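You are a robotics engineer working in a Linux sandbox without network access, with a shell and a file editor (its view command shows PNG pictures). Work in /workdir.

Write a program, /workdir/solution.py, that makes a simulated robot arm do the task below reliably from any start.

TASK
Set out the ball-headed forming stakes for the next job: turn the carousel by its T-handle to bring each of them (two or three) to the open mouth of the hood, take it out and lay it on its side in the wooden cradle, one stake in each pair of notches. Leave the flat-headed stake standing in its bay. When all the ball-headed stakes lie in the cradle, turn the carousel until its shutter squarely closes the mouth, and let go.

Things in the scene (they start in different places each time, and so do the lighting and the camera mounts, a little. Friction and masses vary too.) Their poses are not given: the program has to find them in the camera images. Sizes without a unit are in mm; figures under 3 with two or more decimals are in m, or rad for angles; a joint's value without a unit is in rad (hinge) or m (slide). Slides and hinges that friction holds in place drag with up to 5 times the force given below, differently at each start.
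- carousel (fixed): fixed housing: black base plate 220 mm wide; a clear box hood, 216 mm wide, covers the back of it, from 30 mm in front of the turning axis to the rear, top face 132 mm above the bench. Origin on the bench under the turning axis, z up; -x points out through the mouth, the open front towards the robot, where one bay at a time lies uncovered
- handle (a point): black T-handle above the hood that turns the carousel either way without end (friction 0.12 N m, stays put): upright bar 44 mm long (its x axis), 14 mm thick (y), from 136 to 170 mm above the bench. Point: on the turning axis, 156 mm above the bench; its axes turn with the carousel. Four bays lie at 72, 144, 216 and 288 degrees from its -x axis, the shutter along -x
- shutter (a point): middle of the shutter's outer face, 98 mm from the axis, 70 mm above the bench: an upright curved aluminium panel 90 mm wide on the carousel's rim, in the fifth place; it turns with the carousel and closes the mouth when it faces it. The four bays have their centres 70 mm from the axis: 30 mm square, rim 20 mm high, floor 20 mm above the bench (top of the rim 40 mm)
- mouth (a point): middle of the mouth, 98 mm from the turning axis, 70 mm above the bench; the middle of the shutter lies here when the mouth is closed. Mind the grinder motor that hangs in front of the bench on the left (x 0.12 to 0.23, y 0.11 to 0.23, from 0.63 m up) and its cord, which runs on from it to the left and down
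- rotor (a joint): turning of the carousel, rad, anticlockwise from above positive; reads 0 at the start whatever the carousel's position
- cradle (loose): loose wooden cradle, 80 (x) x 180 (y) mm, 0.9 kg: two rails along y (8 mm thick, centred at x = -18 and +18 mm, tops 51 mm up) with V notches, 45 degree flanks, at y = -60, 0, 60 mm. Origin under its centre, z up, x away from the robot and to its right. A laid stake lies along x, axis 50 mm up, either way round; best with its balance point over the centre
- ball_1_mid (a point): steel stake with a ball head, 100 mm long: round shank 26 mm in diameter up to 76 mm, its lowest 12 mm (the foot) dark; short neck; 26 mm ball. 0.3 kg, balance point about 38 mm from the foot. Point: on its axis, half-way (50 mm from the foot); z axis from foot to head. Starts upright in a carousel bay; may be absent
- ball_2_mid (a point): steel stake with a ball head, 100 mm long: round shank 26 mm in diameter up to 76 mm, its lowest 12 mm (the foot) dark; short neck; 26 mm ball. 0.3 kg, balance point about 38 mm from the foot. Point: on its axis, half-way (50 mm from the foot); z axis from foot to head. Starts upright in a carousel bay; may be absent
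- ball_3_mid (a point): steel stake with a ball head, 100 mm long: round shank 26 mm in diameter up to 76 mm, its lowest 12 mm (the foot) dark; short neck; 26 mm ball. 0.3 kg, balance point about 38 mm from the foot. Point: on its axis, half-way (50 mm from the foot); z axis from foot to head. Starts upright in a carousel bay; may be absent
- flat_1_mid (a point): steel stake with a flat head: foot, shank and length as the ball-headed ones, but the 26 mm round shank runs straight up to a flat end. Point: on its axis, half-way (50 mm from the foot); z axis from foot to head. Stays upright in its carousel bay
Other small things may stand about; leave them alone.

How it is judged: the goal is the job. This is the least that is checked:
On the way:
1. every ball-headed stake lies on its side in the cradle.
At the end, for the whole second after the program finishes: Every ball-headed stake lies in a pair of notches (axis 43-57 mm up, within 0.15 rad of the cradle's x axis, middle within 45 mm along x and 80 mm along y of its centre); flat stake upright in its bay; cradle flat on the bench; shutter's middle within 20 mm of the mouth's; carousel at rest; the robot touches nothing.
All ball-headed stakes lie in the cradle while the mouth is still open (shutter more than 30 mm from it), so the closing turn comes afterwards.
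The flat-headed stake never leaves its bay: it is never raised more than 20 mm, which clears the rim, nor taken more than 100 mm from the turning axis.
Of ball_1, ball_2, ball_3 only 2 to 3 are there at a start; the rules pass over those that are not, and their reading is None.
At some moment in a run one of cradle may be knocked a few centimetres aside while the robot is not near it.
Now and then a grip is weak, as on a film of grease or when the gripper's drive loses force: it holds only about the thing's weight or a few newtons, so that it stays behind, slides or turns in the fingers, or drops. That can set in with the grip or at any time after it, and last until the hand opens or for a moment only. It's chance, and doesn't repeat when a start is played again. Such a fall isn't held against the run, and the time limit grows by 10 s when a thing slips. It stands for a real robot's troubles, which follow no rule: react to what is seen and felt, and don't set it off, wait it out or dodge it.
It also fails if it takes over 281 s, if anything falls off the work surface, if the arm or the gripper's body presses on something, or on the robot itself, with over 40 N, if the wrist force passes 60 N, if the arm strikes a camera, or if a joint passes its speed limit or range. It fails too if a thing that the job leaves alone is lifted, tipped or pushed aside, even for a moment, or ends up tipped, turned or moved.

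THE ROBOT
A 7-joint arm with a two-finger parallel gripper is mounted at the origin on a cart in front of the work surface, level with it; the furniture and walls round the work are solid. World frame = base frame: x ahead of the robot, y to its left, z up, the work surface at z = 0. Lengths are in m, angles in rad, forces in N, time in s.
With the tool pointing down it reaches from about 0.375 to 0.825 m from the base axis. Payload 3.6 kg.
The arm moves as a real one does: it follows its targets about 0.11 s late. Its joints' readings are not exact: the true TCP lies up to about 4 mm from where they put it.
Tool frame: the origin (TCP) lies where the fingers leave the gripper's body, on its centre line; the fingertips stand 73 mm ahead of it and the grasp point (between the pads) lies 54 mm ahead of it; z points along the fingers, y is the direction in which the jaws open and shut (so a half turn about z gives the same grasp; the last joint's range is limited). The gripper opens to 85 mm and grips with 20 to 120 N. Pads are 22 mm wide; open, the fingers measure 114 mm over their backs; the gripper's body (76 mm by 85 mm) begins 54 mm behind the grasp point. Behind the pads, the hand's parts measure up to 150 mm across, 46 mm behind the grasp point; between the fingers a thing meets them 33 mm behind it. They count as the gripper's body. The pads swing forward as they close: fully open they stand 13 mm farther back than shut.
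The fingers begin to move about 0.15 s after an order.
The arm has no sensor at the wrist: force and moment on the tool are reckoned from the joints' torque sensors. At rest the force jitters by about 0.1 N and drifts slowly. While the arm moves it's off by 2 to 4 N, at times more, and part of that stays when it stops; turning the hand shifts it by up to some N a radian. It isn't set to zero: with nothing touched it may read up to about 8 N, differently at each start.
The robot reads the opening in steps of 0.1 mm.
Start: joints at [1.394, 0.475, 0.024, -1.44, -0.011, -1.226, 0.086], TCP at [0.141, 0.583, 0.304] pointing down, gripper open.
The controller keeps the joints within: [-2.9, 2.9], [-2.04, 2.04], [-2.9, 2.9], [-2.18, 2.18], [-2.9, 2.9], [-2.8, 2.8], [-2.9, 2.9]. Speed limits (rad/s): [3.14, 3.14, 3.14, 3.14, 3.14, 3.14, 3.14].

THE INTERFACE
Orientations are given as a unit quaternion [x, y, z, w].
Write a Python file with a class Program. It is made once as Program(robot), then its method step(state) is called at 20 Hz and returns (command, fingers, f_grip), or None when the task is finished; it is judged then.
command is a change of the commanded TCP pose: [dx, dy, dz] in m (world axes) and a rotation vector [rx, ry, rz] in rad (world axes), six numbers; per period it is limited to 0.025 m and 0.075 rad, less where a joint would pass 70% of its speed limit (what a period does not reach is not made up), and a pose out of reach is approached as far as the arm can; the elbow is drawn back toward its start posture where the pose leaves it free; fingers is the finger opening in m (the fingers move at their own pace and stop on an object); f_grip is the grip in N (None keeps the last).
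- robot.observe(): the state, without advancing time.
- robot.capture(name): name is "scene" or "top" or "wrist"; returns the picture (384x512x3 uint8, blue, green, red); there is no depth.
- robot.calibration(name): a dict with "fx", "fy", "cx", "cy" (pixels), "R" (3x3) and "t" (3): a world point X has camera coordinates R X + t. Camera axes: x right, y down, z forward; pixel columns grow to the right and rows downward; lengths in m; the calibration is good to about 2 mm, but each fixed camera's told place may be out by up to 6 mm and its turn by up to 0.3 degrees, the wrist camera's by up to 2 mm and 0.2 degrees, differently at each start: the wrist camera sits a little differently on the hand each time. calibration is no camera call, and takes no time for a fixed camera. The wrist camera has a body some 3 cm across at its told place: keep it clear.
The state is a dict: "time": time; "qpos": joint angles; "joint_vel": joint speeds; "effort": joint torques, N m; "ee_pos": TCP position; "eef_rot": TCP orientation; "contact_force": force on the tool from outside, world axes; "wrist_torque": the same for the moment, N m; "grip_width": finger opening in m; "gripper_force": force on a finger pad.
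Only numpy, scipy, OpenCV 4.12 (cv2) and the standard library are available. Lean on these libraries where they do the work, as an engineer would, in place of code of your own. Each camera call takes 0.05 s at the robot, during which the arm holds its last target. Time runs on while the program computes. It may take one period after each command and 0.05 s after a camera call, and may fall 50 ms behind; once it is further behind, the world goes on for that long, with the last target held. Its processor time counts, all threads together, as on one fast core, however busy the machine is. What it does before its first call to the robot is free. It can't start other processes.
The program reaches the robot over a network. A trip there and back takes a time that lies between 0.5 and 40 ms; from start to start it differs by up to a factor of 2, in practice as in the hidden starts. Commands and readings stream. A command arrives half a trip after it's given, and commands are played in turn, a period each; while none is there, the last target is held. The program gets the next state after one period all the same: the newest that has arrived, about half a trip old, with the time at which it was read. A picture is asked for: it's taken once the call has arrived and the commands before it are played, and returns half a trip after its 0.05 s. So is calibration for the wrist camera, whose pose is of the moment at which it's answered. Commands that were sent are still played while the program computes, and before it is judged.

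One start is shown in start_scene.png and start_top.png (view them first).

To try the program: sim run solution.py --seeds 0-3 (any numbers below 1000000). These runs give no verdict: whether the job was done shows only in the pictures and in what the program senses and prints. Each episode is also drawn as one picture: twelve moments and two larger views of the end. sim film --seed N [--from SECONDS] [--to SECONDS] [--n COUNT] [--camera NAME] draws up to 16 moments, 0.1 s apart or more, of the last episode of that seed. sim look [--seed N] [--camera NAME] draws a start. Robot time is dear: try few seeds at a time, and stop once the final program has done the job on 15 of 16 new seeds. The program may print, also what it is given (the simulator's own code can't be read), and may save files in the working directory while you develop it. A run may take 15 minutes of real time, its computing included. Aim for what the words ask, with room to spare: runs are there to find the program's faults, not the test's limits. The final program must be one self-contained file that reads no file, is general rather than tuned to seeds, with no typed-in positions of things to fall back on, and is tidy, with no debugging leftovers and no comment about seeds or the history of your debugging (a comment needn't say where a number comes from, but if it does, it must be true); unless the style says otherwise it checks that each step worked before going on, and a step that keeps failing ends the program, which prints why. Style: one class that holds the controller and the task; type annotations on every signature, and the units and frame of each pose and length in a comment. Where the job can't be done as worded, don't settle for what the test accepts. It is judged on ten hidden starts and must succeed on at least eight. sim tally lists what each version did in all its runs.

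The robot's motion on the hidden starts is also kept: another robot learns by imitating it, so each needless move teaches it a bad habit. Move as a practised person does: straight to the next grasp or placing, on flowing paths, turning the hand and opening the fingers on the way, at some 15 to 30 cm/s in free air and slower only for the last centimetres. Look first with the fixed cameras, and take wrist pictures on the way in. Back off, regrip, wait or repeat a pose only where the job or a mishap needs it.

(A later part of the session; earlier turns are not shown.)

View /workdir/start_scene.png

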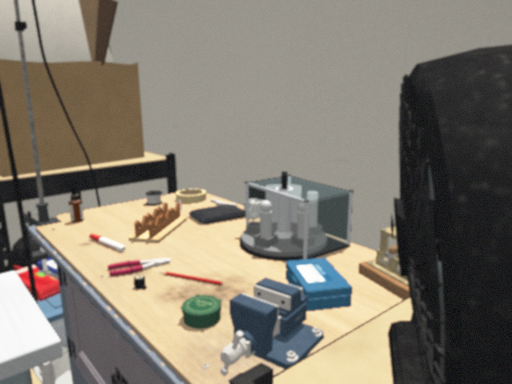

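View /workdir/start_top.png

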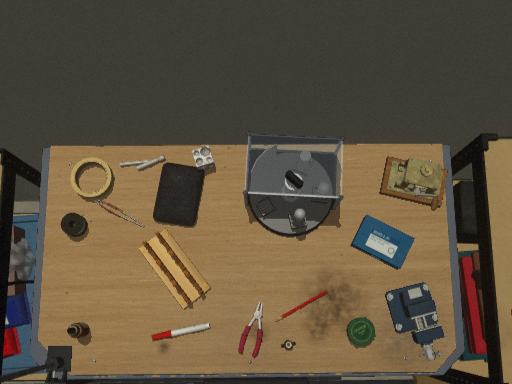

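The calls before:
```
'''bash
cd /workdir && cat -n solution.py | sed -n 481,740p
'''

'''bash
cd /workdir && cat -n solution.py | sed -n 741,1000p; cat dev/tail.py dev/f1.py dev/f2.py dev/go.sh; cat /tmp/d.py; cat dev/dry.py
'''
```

```text
   481	        return np.r_[shift, (new * old.inv()).as_rotvec()]
   482	
   483	    def _wait(self, periods: int) -> Motion:
   484	        for _ in range(periods):
   485	            yield np.zeros(6)
   486	
   487	    def _close(self, force: float) -> Motion:
   488	        """Closes the fingers with `force` (N) until they have stopped."""
   489	        self.opening, self.grip = 0.0, force
   490	        yield from self._wait(5)
   491	        for _ in range(30):
   492	            width = self.state["grip_width"]
   493	            yield from self._wait(1)
   494	            if width - self.state["grip_width"] < 0.0004:
   495	                break
   496	        self._resync()
   497	
   498	    def _open(self) -> Motion:
   499	        """Opens the fingers and waits until they have let go."""
   500	        clear = min(self.state["grip_width"] + 0.007, OPENING - 0.003)
   501	        self.opening, self.held = OPENING, None
   502	        for _ in range(30):
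   503	            yield from self._wait(1)
   504	            if self.state["grip_width"] > clear:
   505	                self._resync()
   506	                return
   507	        raise RuntimeError("the fingers do not open")
   508	
   509	    def _resync(self) -> None:
   510	        """At a standstill: goes on from the measured pose if a joint's limit has held the hand back."""
   511	        measured = self._measured_pose()
   512	        if np.any(np.abs(measured - self.pose) > [0.008, 0.008, 0.008, 0.05, 0.05, 0.05]):
   513	            self.pose = measured
   514	
   515	    def _measured_pose(self) -> Array:
   516	        """The hand pose by the joints' readings, its spin taken nearest the commanded one."""
   517	        tool = Rotation.from_quat(self.state["eef_rot"])
   518	        wrist = -tool.apply([0.0, 0.0, 1.0])
   519	        lean = wrist[:2] / np.sinc(np.arccos(np.clip(wrist[2], -1, 1)) / np.pi)
   520	        pose = np.r_[self.state["ee_pos"] - GRASP_AHEAD * wrist, self.pose[3], lean]
   521	        pose[3] -= (self._rotation(pose).inv() * tool).as_rotvec()[2]
   522	        return pose
   523	
   524	    @staticmethod
   525	    def _rotation(pose: Array) -> Rotation:
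   526	        """Tool to world for one or many hand poses."""
   527	        zero = np.zeros_like(pose[..., 3])
   528	        lean = Rotation.from_rotvec(np.stack([-pose[..., 5], pose[..., 4], zero], axis=-1))
   529	        half = pose[..., 3] / 2
   530	        return lean * Rotation.from_quat(np.stack([np.cos(half), np.sin(half), zero, zero], axis=-1))
   531	
   532	    def _shifted(self, pose: Array, back: float = 0.0, up: float = 0.0,
   533	                 lean: Sequence[float] = (0.0, 0.0)) -> Array:
   534	        """A hand pose drawn `back` along the tool (m), raised by `up` (m) and leant on (rad)."""
   535	        return pose + np.r_[self._rotation(pose).apply([0.0, 0.0, -back]) + [0, 0, up], 0.0, lean]
   536	
   537	    # ---------------------------------------------------- seeing the carousel
   538	
   539	    def _survey(self) -> None:
   540	        """Finds the carousel, its contents and the cradle with the fixed cameras."""
   541	        self.pose, self.lens = self._measured_pose(), self.robot.calibration("wrist")
   542	        to_tool = Rotation.from_quat(self.state["eef_rot"]).as_matrix().T
   543	        self.mount[:3, :3] = to_tool @ self.lens["R"].T
   544	        self.mount[:3, 3] = to_tool @ (self._eye(self.lens) - self.state["ee_pos"])
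   545	        top, scene = self._view("top"), self._view("scene")
   546	        self.steel_at_start = self._steel(top)
   547	        self._find_carousel(top)
   548	        self._weigh_bays(top)
   549	        self._align(scene)
   550	        self._weigh_bays(scene, 0.4)
   551	        self._find_cradle(top)
   552	
   553	    def _find_carousel(self, top: View) -> None:
   554	        """The carousel is a grey disc in the wood's colour; on it lies the dark bar of the handle."""
   555	        wood = cv2.GaussianBlur(np.maximum(top["wood"], 0), (0, 0), 1.5)
   556	        disc = np.vstack([self._arc(0.1, 1.4, 0.01), self._arc(0.06, 3.0, 0.05)])
   557	        rough, _ = self._search(self._contrast(top, wood, self._arc(0.122, 1.4, 0.0), disc),
   558	                                [0.55, 0.0, 0.0], [0.25, 0.4, 0.0], [0.01, 0.01, 1.0], 2)
   559	        along, light = np.linspace(-0.019, 0.019, 9), np.log(top["grey"] + 6)
   560	        beside = np.vstack([self._grid(along, [-0.012, 0.012], [0.16]),
   561	                            self._grid([-0.027, 0.027], [-0.004, 0.0, 0.004], [0.16])])
   562	        bar = self._contrast(top, light, beside, self._grid(along, [-0.004, 0.004], [0.165]))
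   563	        rough, _ = self._search(bar, rough, [0.021, 0.021, 1.6], [0.003, 0.003, 0.15], 2)
   564	        handle, score = self._fit_handle(top, rough, 0.003, 0.1)
   565	        if score < 0.5:
   566	            raise RuntimeError("the carousel's handle is not to be seen")
   567	
   568	        across = np.linspace(-0.1, 0.1, 30)  # the bright front bar of the hood
   569	        front = self._contrast(top, light, self._grid([-0.030], across, [0.132]),
   570	                               self._grid([-0.036, -0.024], across, [0.132]))
   571	        self.hood_yaw = self._search(front, [*handle[:2], 0.0], [0.006, 0.0, 0.7],
   572	                                     [0.002, 1.0, 0.02], 3)[0][2]
   573	        self.carousel = max((handle, handle + [0, 0, np.pi]),
   574	                            key=lambda pose: self._layout_score(top, pose))
   575	
   576	    def _layout_score(self, view: View, rotor: Array) -> float:
   577	        """How well the shutter's rim and the stakes show for a bench pose of the rotor."""
   578	        rim = self._arc(0.097, 0.44, 0.12)
   579	        tangents = np.gradient(self._project(view, self._place(rotor, rim)), axis=0)
   580	        normals = tangents[:, ::-1] * [1, -1] / np.linalg.norm(tangents, axis=1, keepdims=True)
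   581	        poses = rotor + self._grid([-0.002, 0.0, 0.002], [-0.002, 0.0, 0.002], [0.0])
   582	        shutter = self._edges(view, poses, rim, normals).mean(axis=1).max()
   583	        return 8 * shutter + sum(self._match_heads(view, rotor, bay)[1][0] for bay in BAYS)
   584	
   585	    def _look_at_carousel(self, reach: float, swing: float) -> None:
   586	        """Corrects the rotor's pose by up to `reach` (m) and `swing` (rad) with a wrist picture."""
   587	        view = self._view("wrist")
   588	        self.carousel, score = self._fit_handle(view, self.carousel, reach, swing)
   589	        if score < 0.35:
   590	            raise RuntimeError("the handle is not where it was")
   591	        self._weigh_bays(view)
   592	
   593	    def _look_at_bay(self, bay: int) -> tuple[Array, Array]:
   594	        """Centre (m, world xy) of the stake at the mouth and its log odds, by a close wrist picture."""
   595	        view, expected = self._view("wrist"), np.clip(self.evidence[bay], -4, 4)
   596	        self._weigh_bays(view)
   597	        centre, odds = self._match_heads(view, self.carousel, bay)
   598	        return centre, expected + 4 * odds  # this view outweighs all the others
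   599	
   600	    def _bay_centre(self, bay: int, rotor: Optional[Array] = None) -> Array:
   601	        """World xy (m) of a bay for the rotor's bench pose, by default the present one."""
   602	        rotor = self.carousel if rotor is None else rotor
   603	        return rotor[:2] - BAY_RADIUS * self._unit(rotor[2] + bay * BAY_PITCH)
   604	
   605	    def _fit_handle(self, view: View, pose: Array, reach: float, swing: float) -> tuple[Array, float]:
   606	        """Bench pose of the handle within `reach` (m) and `swing` (rad) of `pose`, and its score."""
   607	        return self._fit_outline(view, view["gradient"], pose, self.handle_solid, [reach, reach, swing])
   608	
   609	    def _align(self, view: View) -> None:
   610	        """Shifts a fixed camera's principal point so that it shows the handle where it is."""
   611	        points, normals = self._outline(view, self.carousel, self.handle_solid)
   612	        pixels = self._project(view, self._place(self.carousel, points))
   613	        shift, _ = self._search(
   614	            lambda shifts: np.tanh((cv2.remap(view["gradient"], np.float32(pixels + shifts[:, None]), None,
   615	                                              cv2.INTER_LINEAR) * normals).sum(axis=2)).mean(axis=1),
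   616	            [0.0, 0.0], [9.0, 9.0], [1.0, 1.0], 2)
   617	        view["cx"], view["cy"] = view["cx"] + shift[0], view["cy"] + shift[1]
   618	
   619	    def _weigh_bays(self, view: View, trust: float = 1.0) -> None:
   620	        """Adds what a picture shows of the bays to the evidence."""
   621	        for bay in set(BAYS) - self.taken:
   622	            there, ball = np.clip(self._match_heads(view, self.carousel, bay)[1], -3, 3)
   623	            self.evidence[bay] += trust * there, trust * ball * expit(2 * there)
   624	
   625	    def _match_heads(self, view: View, rotor: Array, bay: int) -> tuple[Array, Array]:
   626	        """Centre (m, world xy) of a bay's stake, and log odds that it is there and has a ball head.
   627	
   628	        The place of the head is resampled upright at 1 mm a pixel and matched with both kinds.
   629	        """
   630	        slack = 7  # mm that the head may lie off its place
   631	        head = np.r_[self._bay_centre(bay, rotor), FLOOR + BALL_CENTRE]
   632	        sight = self._eye(view) - head
   633	        pixel = 1000 * np.linalg.norm(sight) / view["fx"]  # mm at the head
   634	        sight /= np.linalg.norm(sight)
   635	        right = np.array([-sight[1], sight[0], 0.0]) / np.hypot(*sight[:2])
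   636	        u, v = np.meshgrid(np.arange(-17 - slack, 18 + slack), np.arange(18 + slack, -32 - slack, -1))
   637	        points = head + (u[..., None] * right + v[..., None] * np.cross(sight, right)) / 1000
   638	        grey = self._sample(view, view["grey"], points)
   639	        seen = (grey > 28) & ~self._hidden(view, rotor, bay, points)
   640	        if seen[slack + 5:slack + 32, slack + 4:-slack - 4].mean() < 0.75:
   641	            return head[:2], np.zeros(2)
   642	        slope = self._slope(np.sqrt(grey + 4), 0.7)
   643	        slope *= seen / np.hypot(np.abs(slope), 0.025 / max(pixel, 0.7))
   644	        u, v = u[slack:-slack, slack:-slack], v[slack:-slack, slack:-slack]
   645	        blur, scores = max(0.8, 1.2 * pixel), []
   646	        for flat in (False, True):
   647	            parts = self._draw_head(u, v, sight[2], flat)
   648	            edges = [self._slope(part, blur) for part in parts]
   649	            lines = sum(edge ** 2 / (np.abs(edge) + 1e-6) for edge in edges)  # squared: of either sign
   650	            inner = cv2.GaussianBlur(parts[-1], (0, 0), blur) > 0.99
   651	            if flat:  # its top is evenly lit, whereas a ball grows lighter towards its middle
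   652	                shading = self._correlate((0.4 - np.abs(slope) ** 2) * seen, inner)
   653	            else:
   654	                shading = self._correlate(slope, inner * (1j * (v - 2) - u) / (np.hypot(u, v - 2) + 2))
   655	            scores.append(self._correlate(slope ** 2, lines) / np.abs(lines).sum()
   656	                          + 0.55 * shading / (inner.sum() + 20))
   657	        ball, flat = scores[0].max(), scores[1].max()
   658	        shift = (scores[0].max(axis=0).argmax() - slack) / 1000
   659	        # From above the two outlines are alike, and the ball's pattern scores higher on either head.
   660	        odds = 16 * np.array([max(ball, flat) - 0.45, ball - flat - 0.37 * sight[2] ** 2])
   661	        return (head + shift * right)[:2], odds
   662	
   663	    @staticmethod
   664	    def _draw_head(u: Array, v: Array, rise: float, flat: bool) -> list[Array]:
   665	        """Masks of a stake's side, end face and ball at `u`, `v` (mm right of and above the ball's
   666	        centre), seen from a direction whose upward component is `rise`."""
   667	        radius, level = 1000 * RADIUS, 1000 * np.sqrt(1 - rise ** 2)
   668	        end = level * ((LENGTH if flat else SHANK) - BALL_CENTRE)
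   669	        bulge = rise * np.sqrt(np.maximum(radius ** 2 - u ** 2, 0))
   670	        within, below, above, face, ball = np.clip(0.5 + np.array(
   671	            [radius - np.abs(u), end - v, v + level * BALL_CENTRE + bulge, bulge - np.abs(v - end),
   672	             radius - np.hypot(u, v)]), 0, 1)
   673	        parts = [within * below * above * (1 - face), within * face]
   674	        return parts if flat else [part * (1 - ball) for part in parts] + [ball]
   675	
   676	    def _hidden(self, view: View, rotor: Array, bay: int, points: Array) -> Array:
   677	        """Which world points (m) at a bay lie behind the handle, shutter, other stakes or fingers."""
   678	        others = [other for other in BAYS if other != bay and other not in self.taken]
   679	        posts = np.array(  # upright cylinders: x, y, radius, top (m, world)
   680	            [(*rotor[:2], 0.016, 0.136)]
   681	            + [(*rotor[:2] + x * self._unit(rotor[2]), 0.008, 0.170) for x in (-0.015, 0.0, 0.015)]
   682	            + [(*point[:2], 0.008, 0.120) for point in self._place(rotor, self._arc(0.097, 0.42, 0.0, 7))]
   683	            + [(*self._bay_centre(other, rotor), RADIUS, FLOOR + LENGTH) for other in others])
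   684	        coarse = points[::3, ::3, None]
   685	        rays, offsets = self._eye(view) - coarse, posts[:, :2] - coarse[..., :2]
   686	        nearest = (offsets * rays[..., :2]).sum(axis=-1) / (rays[..., :2] ** 2).sum(axis=-1)
   687	        nearest = np.clip(nearest, 0, np.maximum(0, (posts[:, 3] - coarse[..., 2]) / rays[..., 2]))
   688	        misses = np.linalg.norm(offsets - nearest[..., None] * rays[..., :2], axis=-1)
   689	        hidden = cv2.resize(np.uint8((misses < posts[:, 2]).any(axis=-1)), points.shape[1::-1]) > 0
   690	        return hidden | (self._project(view, points)[..., 1] > view["last_row"])
   691	
   692	    # ------------------------------------- seeing the cradle and loose stakes
   693	
   694	    def _rail_map(self, view: View) -> Array:
   695	        """+1 on the rails' red-brown wood, -1 on other wood and 0 on anything else."""
   696	        red, wooden = self._tint(view, 1), (self._tint(view, 0) > 0.25) & (view["grey"] > 25)
   697	        red -= np.median(red[::4, ::4][wooden[::4, ::4]])
   698	        return np.float32(np.clip((red - 0.12) / 0.08, -1, 1) * (wooden & (red < 0.6)))
   699	
   700	    def _rail_lines(self, view: View, rails: Array) -> Callable[[Array], Array]:
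   701	        """Rough score of the cradle's bench poses in a map of rails."""
   702	        ys = np.linspace(-0.08, 0.08, 13)
   703	        round_about = np.vstack([self._grid([-0.036, 0.0, 0.036], ys[::3], [0.04]),
   704	                                 self._grid([-0.018, 0.018], [-0.11, -0.097, 0.097, 0.11], [0.04])])
   705	        return self._cradle_score(view, cv2.blur(rails, (3, 3)), self._grid([-0.018, 0.018], ys, [0.04]),
   706	                                  round_about)
   707	
   708	    def _cradle_score(self, view: View, rails: Array, on: Array, off: Array) -> Callable[[Array], Array]:
   709	        """Score of bench poses: rails at the points `on`, none at `off` (m, cradle frame), laid stakes."""
   710	        terms = [self._contrast(view, rails, on, off)] + [
   711	            self._contrast(view, view["wood"] / 2, self._along_notch(notch, [0.016, 0.019, 0.022]),
   712	                           self._along_notch(notch, [0.007, 0.010, 0.013])) for notch in self.filled]
   713	        return lambda poses: sum(term(poses) for term in terms)
   714	
   715	    def _along_notch(self, notch: float, offsets: Sequence[float]) -> Array:
   716	        """Points (m, cradle frame) at `offsets` (m) to both sides of a stake laid at `notch` (m)."""
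   717	        return self._grid([-0.02, 0.0, 0.02], notch + np.outer([-1, 1], offsets).ravel(), [LAID_HEIGHT])
   718	
   719	    def _look_at_cradle(self, view: View) -> None:
   720	        """Follows the cradle, and counts a notch as free again if wood shows in place of its stake."""
   721	        self.cradle = self._track_cradle(view, self.cradle)
   722	        for notch in list(self.filled):
   723	            points = self._place(self.cradle[None], self._along_notch(notch, [0.002, 0.006]))
   724	            if self._sample(view, view["wood"], points).mean() > 0.45:
   725	                self.filled.remove(notch)
   726	
   727	    def _find_cradle(self, top: View) -> None:
   728	        """Finds the empty cradle anywhere within reach."""
   729	        rails = self._rail_map(top)
   730	        spots = self._lift(top, 2.0 * np.argwhere(rails[::2, ::2] > 0.5)[:, ::-1], 0.04)[:, :2]
   731	        spots = spots[self._within_reach(spots)]
   732	        spots = spots[::len(spots) // 500 + 1]
   733	        poses = np.vstack([np.c_[spots + 0.018 * self._unit(yaw), np.full(len(spots), yaw)]
   734	                           for yaw in np.arange(-2.3, 0.8, 0.12)])
   735	        self.cradle = self._track_cradle(top, poses[self._rail_lines(top, rails)(poses).argmax()])
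   736	
   737	    def _track_cradle(self, view: View, pose: Array) -> Array:
   738	        """Bench pose of the cradle, which may have been knocked some centimetres from `pose`."""
   739	        rails = self._rail_map(view)
   740	        pose, _ = self._search(self._rail_lines(view, rails), pose,
```

```text
   741	                               [0.06, 0.06, 0.35], [0.005, 0.005, 0.07], 0)
   742	        notches = [y + d for y in sorted(NOTCHES) for d in (-0.0184, 0.0, 0.0184)]
   743	        ys = [-0.085, *notches, 0.085, 0.085, -0.085]  # m, cradle frame: the profile of a rail
   744	        zs = [0.050, *[0.050, 0.0316, 0.050] * 3, 0.050, 0.010, 0.010]
   745	        faces = [np.c_[np.full(13, side * x), ys, zs]
   746	                 for side in (-1, 1) for x in np.linspace(0.015, 0.021, 4)]
   747	        span, step = np.array([0.012, 0.012, 0.05]), np.array([0.004, 0.004, 0.05])
   748	        for width in (11, 5):  # pixels of border round the drawn rails
   749	            mask = np.zeros(rails.shape, np.uint8)
   750	            for face in faces:
   751	                cv2.fillPoly(mask, [np.int32(16 * self._project(view, self._place(pose, face)))], 1, shift=4)
   752	            kernel = np.ones((2 * width + 1,) * 2, np.uint8)
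   753	            parts = []
   754	            for region in (mask - cv2.erode(mask, kernel), cv2.dilate(mask, kernel) - mask):
   755	                pixels = np.argwhere(region)[:, ::-1]
   756	                points = self._lift(view, pixels[::max(1, len(pixels) // 300)], 0.035) - np.r_[pose[:2], 0]
   757	                parts.append(self._place(np.array([0.0, 0.0, -pose[2]]), points))
   758	            pose, score = self._search(self._cradle_score(view, rails, *parts), pose, span, step, 2)
   759	            span, step = np.array([0.003, 0.003, 0.03]), np.array([0.0015, 0.0015, 0.015])
   760	        if score < 0.4:
   761	            raise RuntimeError("the cradle is not to be seen")
   762	        return pose
   763	
   764	    def _stake_in_hand(self, view: View) -> tuple[Array, float]:
   765	        """Bench pose and height (m, world) that the held stake should have in a wrist picture."""
   766	        tool = np.linalg.inv(self.mount) @ np.array(
   767	            [(self.far_end - LENGTH / 2) * np.sin(HOLD_ANGLE), 0.0,
   768	             (self.far_end - LENGTH / 2) * np.cos(HOLD_ANGLE) + GRASP_AHEAD + HOLD_AHEAD, 1.0])
   769	        middle = view["R"].T @ tool[:3] + self._eye(view)
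   770	        return np.r_[middle[:2], self.pose[3] - np.pi], middle[2] - self.sag
   771	
   772	    def _stake_aside(self, view: View, pose: Array, height: float) -> Optional[float]:
   773	        """How far (m) to the left of the bench pose the stake that the hand has brought there shows.
   774	
   775	        None if it does not lie level at `height` (m) and close enough to rest on both rails.
   776	        """
   777	        solid = self._lying(height, at_foot=self.far_end != HOLD)
   778	        seen, score = self._fit_steel(view, pose, solid, [0.021, 0.021, 0.1])
   779	        along, aside, _ = self._place(np.array([0, 0, -pose[2]]), np.array([seen - pose]))[0]
   780	        return float(aside) if score > 0.35 and -0.016 < along < 0.012 and abs(aside) < 0.01 else None
   781	
   782	    def _fit_lying(self, view: View, pose: Array) -> tuple[float, float, Array, bool]:
   783	        """Score, height (m), bench pose and whether the foot is at +x, for a stake lying near `pose`."""
   784	        fits = []
   785	        for height in (RADIUS, 0.031, LAID_HEIGHT, 0.066):
   786	            seen, score = self._fit_steel(view, pose, self._lying(height, True), [0.024, 0.024, 0.15])
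   787	            fits.append((score, height, seen))
   788	        score, height, pose = max(fits, key=lambda fit: fit[0])
   789	        patches = [self._grid(np.linspace(x, x + 0.006, 4), [-0.004, 0.0, 0.004], [height + RADIUS])
   790	                   for x in (-0.045, -0.034)]
   791	        tip, inward = np.median(self._sample(view, view["grey"], np.array(
   792	            [self._place(pose, patch) for patch in patches])), axis=1)
   793	        at_foot = bool(tip > 0.75 * inward)  # the end at -x is clear of the fingers; a foot is dark
   794	        pose, score = self._fit_steel(view, pose, self._lying(height, at_foot), [0.006, 0.006, 0.05])
   795	        return score, height, pose, at_foot
   796	
   797	    def _fit_steel(self, view: View, pose: Array, solid: Array, span: Sequence[float]) -> tuple[Array, float]:
   798	        """Bench pose, within `span` (m, m, rad) of `pose`, of a grey solid before wood, and its score."""
   799	        slope = 25 * self._slope(view["wood"], 1.0)
   800	        return self._fit_outline(view, cv2.merge([slope.real, slope.imag]), pose, solid, span)
   801	
   802	    def _lying(self, height: float, at_foot: bool) -> Array:
   803	        """Points (m, its frame) that span a stake lying at `height` (m), its foot at +x if `at_foot`."""
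   804	        ball = [self._rings(RADIUS * np.cos(a), [BALL_CENTRE + RADIUS * np.sin(a)])
   805	                for a in np.linspace(-0.5, 1.5, 7)]
   806	        points = np.vstack([self._rings(RADIUS, [0.0]), *ball])[:, ::-1] - [LENGTH / 2, 0.0, 0.0]
   807	        return points * [-1 if at_foot else 1, 1, 1] + [0.0, 0.0, height]
   808	
   809	    def _steel(self, view: View) -> Array:
   810	        """Mask of what is grey and not black."""
   811	        tint = self._tint(view, 0)
   812	        wood = np.median(tint[(tint > 0.25) & (view["grey"] > 90)])
   813	        return (np.abs(tint - wood + 0.65) < 0.3) & (view["grey"] > 45)
   814	
   815	    def _find_stray(self, top: View) -> Optional[Array]:
   816	        """Bench pose of a stake that lies, in a top picture, where none was at the start or was laid."""
   817	        steel, found = np.uint8(self._steel(top)), []
   818	        for notch in self.filled:
   819	            laid = self._place(self._laid_pose(notch, 0.008),
   820	                               self._grid([-0.065, 0.065], [-0.02, 0.02], [LAID_HEIGHT]))
   821	            cv2.fillConvexPoly(steel, cv2.convexHull(np.int32(self._project(top, laid))), 0)
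   822	        count, labels = cv2.connectedComponents(cv2.morphologyEx(steel, cv2.MORPH_OPEN, np.ones((4, 4))))
   823	        for label in range(1, count):
   824	            pixels = np.argwhere((labels == label) & ~self.steel_at_start)[:, ::-1]
   825	            if len(pixels) < 50:
   826	                continue
   827	            centre, sides, angle = cv2.minAreaRect(np.float32(self._lift(top, pixels, 0.02)[:, :2]))
   828	            stake_sized = 0.014 < min(sides) < 0.042 and 0.055 < max(sides) < 0.125
   829	            apart = centre[1] > self.pose[1] + 0.03 and np.linalg.norm(centre - self.carousel[:2]) > 0.1
   830	            if stake_sized and apart and self._within_reach(np.array(centre)):
   831	                found.append((max(sides), *centre, np.radians(angle) + (sides[0] < sides[1]) * np.pi / 2))
   832	        return np.array(max(found)[1:]) if found else None
   833	
   834	    # ------------------------------------------------------- picture helpers
   835	
   836	    def _view(self, name: str) -> View:
   837	        """Takes a picture. The wrist camera's pose comes from the arm's just before and after."""
   838	        before = self.robot.observe()
   839	        picture = cv2.GaussianBlur(np.float32(self.robot.capture(name)), (0, 0), 0.8)
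   840	        if name == "wrist":
   841	            states, weights = (before, self.robot.observe()), (0.75, 0.25)
   842	            tool = Rotation.from_quat([state["eef_rot"] for state in states]).mean(weights).as_matrix()
   843	            eye = np.dot(weights, [state["ee_pos"] for state in states]) + tool @ self.mount[:3, 3]
   844	            to_camera = (tool @ self.mount[:3, :3]).T
   845	            view = dict(self.lens, R=to_camera, t=-to_camera @ eye, last_row=FINGER_ROW)
   846	        else:
   847	            view = dict(self.robot.calibration(name), last_row=len(picture))
   848	        grey = cv2.cvtColor(picture, cv2.COLOR_BGR2GRAY)
   849	        root = np.sqrt(grey + 4)  # evens out the noise between light and shade
   850	        gradient = cv2.merge([cv2.Scharr(root, -1, 1, 0), cv2.Scharr(root, -1, 0, 1)]) / 32
   851	        view.update(picture=picture, grey=grey, gradient=gradient)
   852	        return dict(view, wood=np.minimum(self._tint(view, 0), 0.6))
   853	
   854	    @staticmethod
   855	    def _eye(view: View) -> Array:
   856	        """The camera's place (m, world)."""
   857	        return -view["R"].T @ view["t"]
   858	
   859	    @staticmethod
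   860	    def _slope(image: Array, blur: float) -> Array:
   861	        """Gradient, as a complex number, of a map smoothed over `blur` pixels."""
   862	        smooth = cv2.GaussianBlur(np.float32(image), (0, 0), blur)
   863	        return (cv2.Scharr(smooth, -1, 1, 0) + 1j * cv2.Scharr(smooth, -1, 0, 1)) / 32
   864	
   865	    @staticmethod
   866	    def _correlate(image: Array, pattern: Array) -> Array:
   867	        """Sum of the dot products of a complex map and a pattern, for each shift of the pattern."""
   868	        image, pattern = (np.float32(np.dstack([np.real(a), np.imag(a)])) for a in (image, pattern))
   869	        return cv2.matchTemplate(image, pattern, cv2.TM_CCORR)
   870	
   871	    @staticmethod
   872	    def _tint(view: View, channel: int) -> Array:
   873	        """Log ratio of red to another channel, which shadows leave nearly unchanged."""
   874	        return np.log((view["picture"][..., 2] + 4) / (view["picture"][..., channel] + 4))
   875	
   876	    @staticmethod
   877	    def _project(view: View, points: Array) -> Array:
   878	        """Pixels of world points (m)."""
   879	        seen = np.float32(points) @ np.float32(view["R"].T) + np.float32(view["t"])
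   880	        return (seen[..., :2] / seen[..., 2:] * np.float32([view["fx"], view["fy"]])
   881	                + np.float32([view["cx"], view["cy"]]))
   882	
   883	    def _lift(self, view: View, pixels: Array, height: float) -> Array:
   884	        """World points (m) that pixels show at `height` (m) above the bench."""
   885	        rays = np.c_[(pixels - [view["cx"], view["cy"]]) / [view["fx"], view["fy"]],
   886	                     np.ones(len(pixels))] @ view["R"]
   887	        return self._eye(view) + rays * (height - self._eye(view)[2]) / rays[:, 2:]
   888	
   889	    def _sample(self, view: View, image: Array, points: Array) -> Array:
   890	        """Values of a map at rows of world points (m)."""
   891	        return cv2.remap(image, self._project(view, points), None, cv2.INTER_LINEAR)
   892	
   893	    def _contrast(self, view: View, image: Array, high: Array, low: Array) -> Callable[[Array], Array]:
   894	        """Score of bench poses: a map's mean at a thing's points `high` less that at `low` (m)."""
   895	        return lambda poses: (self._sample(view, image, self._place(poses, high)).mean(axis=1)
   896	                              - self._sample(view, image, self._place(poses, low)).mean(axis=1))
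   897	
   898	    def _edges(self, view: View, poses: Array, points: Array, normals: Array) -> Array:
   899	        """For each bench pose and point (m, thing's frame): +1 on an edge so oriented, -1 across."""
   900	        gradient = self._sample(view, view["gradient"], self._place(poses, points))
   901	        power = (gradient ** 2).sum(axis=2)
   902	        return (2 * (gradient * normals).sum(axis=2) ** 2 - power) / (power + 0.05 ** 2)
   903	
   904	    def _outline(self, view: View, pose: Array, solid: Array) -> tuple[Array, Array]:
   905	        """Silhouette of a convex solid at a bench pose: points (m, its frame) and outward normals."""
   906	        pixels = self._project(view, self._place(pose, solid))
   907	        hull = cv2.convexHull(pixels, returnPoints=False).ravel()
   908	        hull = np.r_[hull, hull[0]]
   909	        sides = np.diff(pixels[hull], axis=0)
   910	        along = np.r_[0, np.cumsum(np.linalg.norm(sides, axis=1))]
   911	        count = int(np.clip(along[-1] / 1.5, 16, 90))
   912	        marks = (np.arange(count) + 0.5) * along[-1] / count
   913	        normals = sides[np.searchsorted(along, marks) - 1][:, ::-1] * [1, -1]
   914	        return (np.stack([np.interp(marks, along, column) for column in solid[hull].T], axis=1),
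   915	                np.float32(normals / np.linalg.norm(normals, axis=1, keepdims=True)))
   916	
   917	    def _fit_outline(self, view: View, gradient: Array, pose: Array, solid: Array,
   918	                     span: Sequence[float]) -> tuple[Array, float]:
   919	        """Bench pose within `span` (m, m, rad) at which a map rises out of a solid, and its score."""
   920	        step = np.array([0.0015, 0.0015, 0.05])
   921	        for _ in range(2):
   922	            points, normals = self._outline(view, pose, solid)
   923	            pose, score = self._search(
   924	                lambda poses: np.tanh((self._sample(view, gradient, self._place(poses, points))
   925	                                       * normals).sum(axis=2)).mean(axis=1), pose, span, step, 1)
   926	            span, step = np.minimum(span, step), step / 2
   927	        return pose, score
   928	
   929	    def _search(self, score: Callable[[Array], Array], centre: Sequence[float], span: Sequence[float],
   930	                step: Sequence[float], halvings: int) -> tuple[Array, float]:
   931	        """Best point and score on a grid that is narrowed round the best, `halvings` times."""
   932	        for _ in range(halvings + 1):
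   933	            grid = centre + self._grid(*[np.arange(-round(a / b), round(a / b) + 1) * b
   934	                                         for a, b in zip(span, step)])
   935	            scores = score(grid)
   936	            centre, span, step = grid[scores.argmax()], np.minimum(span, step), np.divide(step, 2)
   937	        return centre, float(scores.max())
   938	
   939	    # ------------------------------------------------------ geometry helpers
   940	
   941	    @staticmethod
   942	    def _place(poses: Array, points: Array) -> Array:
   943	        """World positions (m) of a thing's points (m, its frame) for one or many bench poses."""
   944	        x, y, yaw = np.float32(poses).T[..., None]
   945	        cos, sin, (u, v, w) = np.cos(yaw), np.sin(yaw), np.float32(points).T
   946	        return np.stack([x + cos * u - sin * v, y + sin * u + cos * v, 0 * x + w], axis=-1)
   947	
   948	    @staticmethod
   949	    def _grid(*axes: Sequence[float]) -> Array:
   950	        return np.stack(np.meshgrid(*axes, indexing="ij"), axis=-1).reshape(-1, len(axes))
   951	
   952	    @staticmethod
   953	    def _arc(radius: float, half_angle: float, height: float, count: int = 16) -> Array:
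   954	        """Points (m) on a level arc about the z axis, `half_angle` (rad) either side of -x."""
   955	        angles = np.linspace(-half_angle, half_angle, count)
   956	        return np.c_[-radius * np.cos(angles), radius * np.sin(angles), np.full(count, height)]
   957	
   958	    def _rings(self, radius: float, heights: Sequence[float]) -> Array:
   959	        """Points (m) on level circles about the z axis."""
   960	        return np.vstack([self._arc(radius, np.pi * 23 / 24, height, 24) for height in heights])
   961	
   962	    @staticmethod
   963	    def _within_reach(spots: Array) -> Array:
   964	        """Which spots (m, world xy) lie in front of the robot where the hand can get to."""
   965	        return (np.linalg.norm(spots, axis=-1) < 0.8) & (spots[..., 0] > 0.3) & (np.abs(spots[..., 1]) < 0.4)
   966	
   967	    @staticmethod
   968	    def _unit(heading: float) -> Array:
   969	        return np.array([np.cos(heading), np.sin(heading)])
   970	
   971	    @staticmethod
   972	    def _wrap(angle: float) -> float:
   973	        return (angle + np.pi) % (2 * np.pi) - np.pi

# ---- dev wrapper
import pickle as _pk, time as _tm, sys as _sy, traceback as _tb
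_Core=Program
class _Rob:
    def __init__(s,r): s.r=r; s.last=None
    def __getattr__(s,n): return getattr(s.r,n)
    def capture(s,n): s.last=s.r.capture(n); return s.last
class Program(_Core):
    def __init__(s,robot):
        super().__init__(_Rob(robot)); s.f=f'/workdir/data/run_{_tm.time_ns()}.pkl'; s.log=[]; s.phase=''; s.fh=open(s.f,'wb'); print(s.f); s.n=0; s.lays=0; s.turns=0; s.line=[]
    def _view(s,name):
        t=s.robot.observe()['time'];v=super()._view(name)
        _pk.dump(('pic',dict(name=name,t=t,im=s.robot.last,k={a:v[a] for a in('R','t','fx','fy','cx','cy')},by=_sy._getframe(1).f_code.co_name,carousel=s.carousel.copy(),hood=s.hood_yaw,cradle=s.cradle.copy(),taken=set(s.taken),filled=list(s.filled),far=s.far_end,pose=s.pose.copy(),st=s.robot.observe(),mount=s.mount.copy())),s.fh)
        return v
    def _fit_steel(s,v,p,*a):
        r=super()._fit_steel(v,p,*a);d=s._place(np.array([0,0,-p[2]]),np.array([r[0]-p]))[0];s.line.append(f'steel({d[0]*1e3:.0f},{d[1]*1e3:.0f},{d[2]:.2f}|{r[1]:.2f})');return r
    def _track_cradle(s,v,p):
        r=super()._track_cradle(v,p);s.line.append(f'cradle({(r-p)[0]*1e3:.0f},{(r-p)[1]*1e3:.0f},{(r-p)[2]:.2f})');return r
    def _look_at_bay(s,b):
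        r=super()._look_at_bay(b);s.line.append(f'bay{b}({r[1][0]:.0f},{r[1][1]:.0f}|{np.linalg.norm(r[0]-s._bay_centre(b))*1e3:.0f}mm)');return r
    def _look_at_carousel(s,*a):
        c=s.carousel.copy();super()._look_at_carousel(*a);d=s.carousel-c;s.line.append(f'car({d[0]*1e3:.0f},{d[1]*1e3:.0f},{d[2]:.2f}) p{(s._ball_chances()[1:]*100).round().astype(int).tolist()}')
    def _report(s,m): s.flush();super()._report(m)
    def flush(s):
        if s.line: print('  ',' '.join(s.line));s.line=[]
    def step(s,st):
        try: r=super().step(st)
        except Exception: _tb.print_exc(file=_sy.stdout); r=None
        g=s.job;names=[]
        while g is not None and getattr(g,'gi_frame',None): names.append(f'{g.gi_code.co_name}'); g=g.gi_yieldfrom
        top=names[2] if len(names)>2 and names[1]=='_set_out' else names[1] if len(names)>1 else ''
        if top!=s.phase:
            if s.phase=='_lay': s.flush()
            s.phase=top;s.n=0;s.lays+=top=='_lay';s.turns+=top=='_turn';s.line.append(f"[{st['time']:.1f}{top}]")
        s.n+=1
        if r is not None and 'fault' in globals(): r=fault(s,r,top,names,st)
        _pk.dump(('st',(st,s.pose.copy(),top+'/'+(names[-1] if names else ''),s.opening)),s.fh);s.fh.flush()
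        return r
def fault(s,r,top,names,st):
    w=None
    if top=='_turn' and s.turns==1 and 38<s.n<50: w=.03
    if top=='_lay':
        if s.lays==1 and s.n<12: w=.030
        if s.lays==3 and 50<s.n<58: w=.0256
        if s.lays==5 and 48<s.n<53: w=.034
    return r if w is None else (r[0],w,r[2])
def fault(s,r,top,names,st):
    w=None
    if top=='_lay':
        if getattr(s,'k',0)<len(s.taken): s.k=len(s.taken);s.once=s.lays
        if s.once==s.lays:
            if s.k==1 and 7<s.n<13: w=.034
            if s.k==2 and 11<s.n<17: w=.034
    return r if w is None else (r[0],w,r[2])
#!/bin/bash
cd /workdir; cat solution.py dev/tail.py $2 > dev/run.py; sim run dev/run.py --seeds $1 | python3 dev/rename.py
import sys;sys.path.insert(0,'/workdir/dev')
from dry import *
np.set_printoptions(precision=3,linewidth=200,suppress=True)
rng=np.random.default_rng(5);R=[];C=[]
for i in range(110):
    c=list('fbb'+rng.choice(['b','e']));rng.shuffle(c);a=rng.uniform(0,6.28);k=rng.uniform(0,.05)
    cfg=([rng.uniform(.64,.685),rng.uniform(-.14,-.085),rng.uniform(-3.14,3.14)],rng.uniform(-.25,0),[rng.uniform(.472,.505)+k*np.cos(a),rng.uniform(.15,.205)+k*np.sin(a),rng.uniform(-1.,-.7)],c)
    R.append(dry(cfg,False)[0]);C.append(cfg)
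R=np.array(R);print(np.percentile(R,[0,3,10,50],axis=0))
for i in np.argsort(R[:,0])[:3]: print(C[i]);dry(C[i])
import sys;sys.path.insert(0,'/workdir')
from cyc import *
import solution
class Dry(solution.Program):
    def _survey(s):
        s.pose=np.array([.141,.583,.25,1.335,0,0]);s.carousel=np.array(s.cfg[0],float);s.hood_yaw=s.cfg[1];s.cradle=np.array(s.cfg[2],float)
        for b,c in zip((1,2,3,4),s.cfg[3]): s.evidence[b]={'b':(50,20),'f':(50,-20),'e':(-50,0)}[c]
    def _view(s,n): return None
    def _resync(s): pass
    def _report(s,m): 
        if 'done' not in m: print(m)
    def _look_at_carousel(s,*a,**k): return True
    def _look_at_bay(s,b): return s._bay_centre(b),np.ones(2)*9
    def _track_cradle(s,v,p): return s.cradle.copy()
    def _stake_in_hand(s,v): return 0,0
    def _stake_aside(s,*a): return 0.
    def _look_at_cradle(s,*a): pass
def dry(cfg,v=True,cls=Dry):
    P=cls(None);P.cfg=cfg;W=[];ph=[];w=.085;ws=[];ro=[];tk=[]
    while len(W)<3000:
        r=P.step(dict(time=len(W)/20,contact_force=np.zeros(3),grip_width=w,gripper_force=100,ee_pos=np.zeros(3)))
        if r is None:break
        g=P.job.gi_yieldfrom;nm=g.gi_code.co_name;w+=np.clip(max(r[1],.026 if nm!='_turn' else .014)-w,-.005,.005)
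        if nm=='_set_out': nm=g.gi_yieldfrom.gi_code.co_name
        W.append(P.pose.copy());ph.append(nm);ws.append(w);ro.append(P.carousel[2]-P.hood_yaw);tk.append(g.gi_frame.f_locals.get('bay',tk[-1] if tk else 0))
    return analyse(np.array(W),ph,ws,ro,tk,np.r_[P.carousel[:2],P.hood_yaw],v)
def analyse(W,ph,ws,ro,tk,car,v,Q=None):
    R=solution.Program._rotation(W).as_matrix();T=W[:,:3]-.054*R[:,:,2]
    if Q is None: Q=btrack(Q0[None],T[None],R[None])[0]
    g=grinder(Q);sp=np.r_[0,np.abs(np.diff(Q,axis=0)).max(1)*20];lim=(LIM-np.abs(Q)).min(1);rows=[]
    i=0
    while i<len(W):
        j=i
        while j<len(W) and ph[j]==ph[i]:j+=1
        cc=np.full(5,1.)
        for k in range(i,j,2):
            if ph[i]=='_turn':continue
            X=np.vstack([T[k]+hand_pts(ws[k])@R[k].T,surf(Q[k:k+1])[0]]);X=X[X[:,2]<.25]
            if len(X): a,b=car_clear(X,car,ro[k],tk[k] if ph[i]!='_turn' else None);cc=np.minimum(cc,np.r_[a,b])
        rows.append(np.r_[g[i:j].min(0),cc,lim[i:j].min(),-sp[i:j].max()])
        if v: print('%-8s %4.1f'%(ph[i],(j-i)/20),rows[-1].round(3),W[j-1,3].round(2),Q[j-1].round(2))
        i=j
    return np.min(rows,0),len(W)/20
if __name__=='__main__':
    np.set_printoptions(precision=3,linewidth=200)
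    print('motor shaft roof wall shutter stakes handle lim speed')
    print(dry(([.652,-.122,1.4],-.12,[.499,.156,-.86],'fbbb')))
    rng=np.random.default_rng(0)
    for i in range(int(sys.argv[1])):
        c=list('fbb'+rng.choice(['b','e']));rng.shuffle(c)
        cfg=([rng.choice([.64,.68]),rng.choice([-.135,-.085]),rng.uniform(-3.14,3.14)],rng.choice([-.25,0]),[rng.uniform(.47,.51),rng.uniform(.15,.2),rng.uniform(-.96,-.73)],c)
        print(np.array(cfg[0]),cfg[1],''.join(c),*dry(cfg,False))
```

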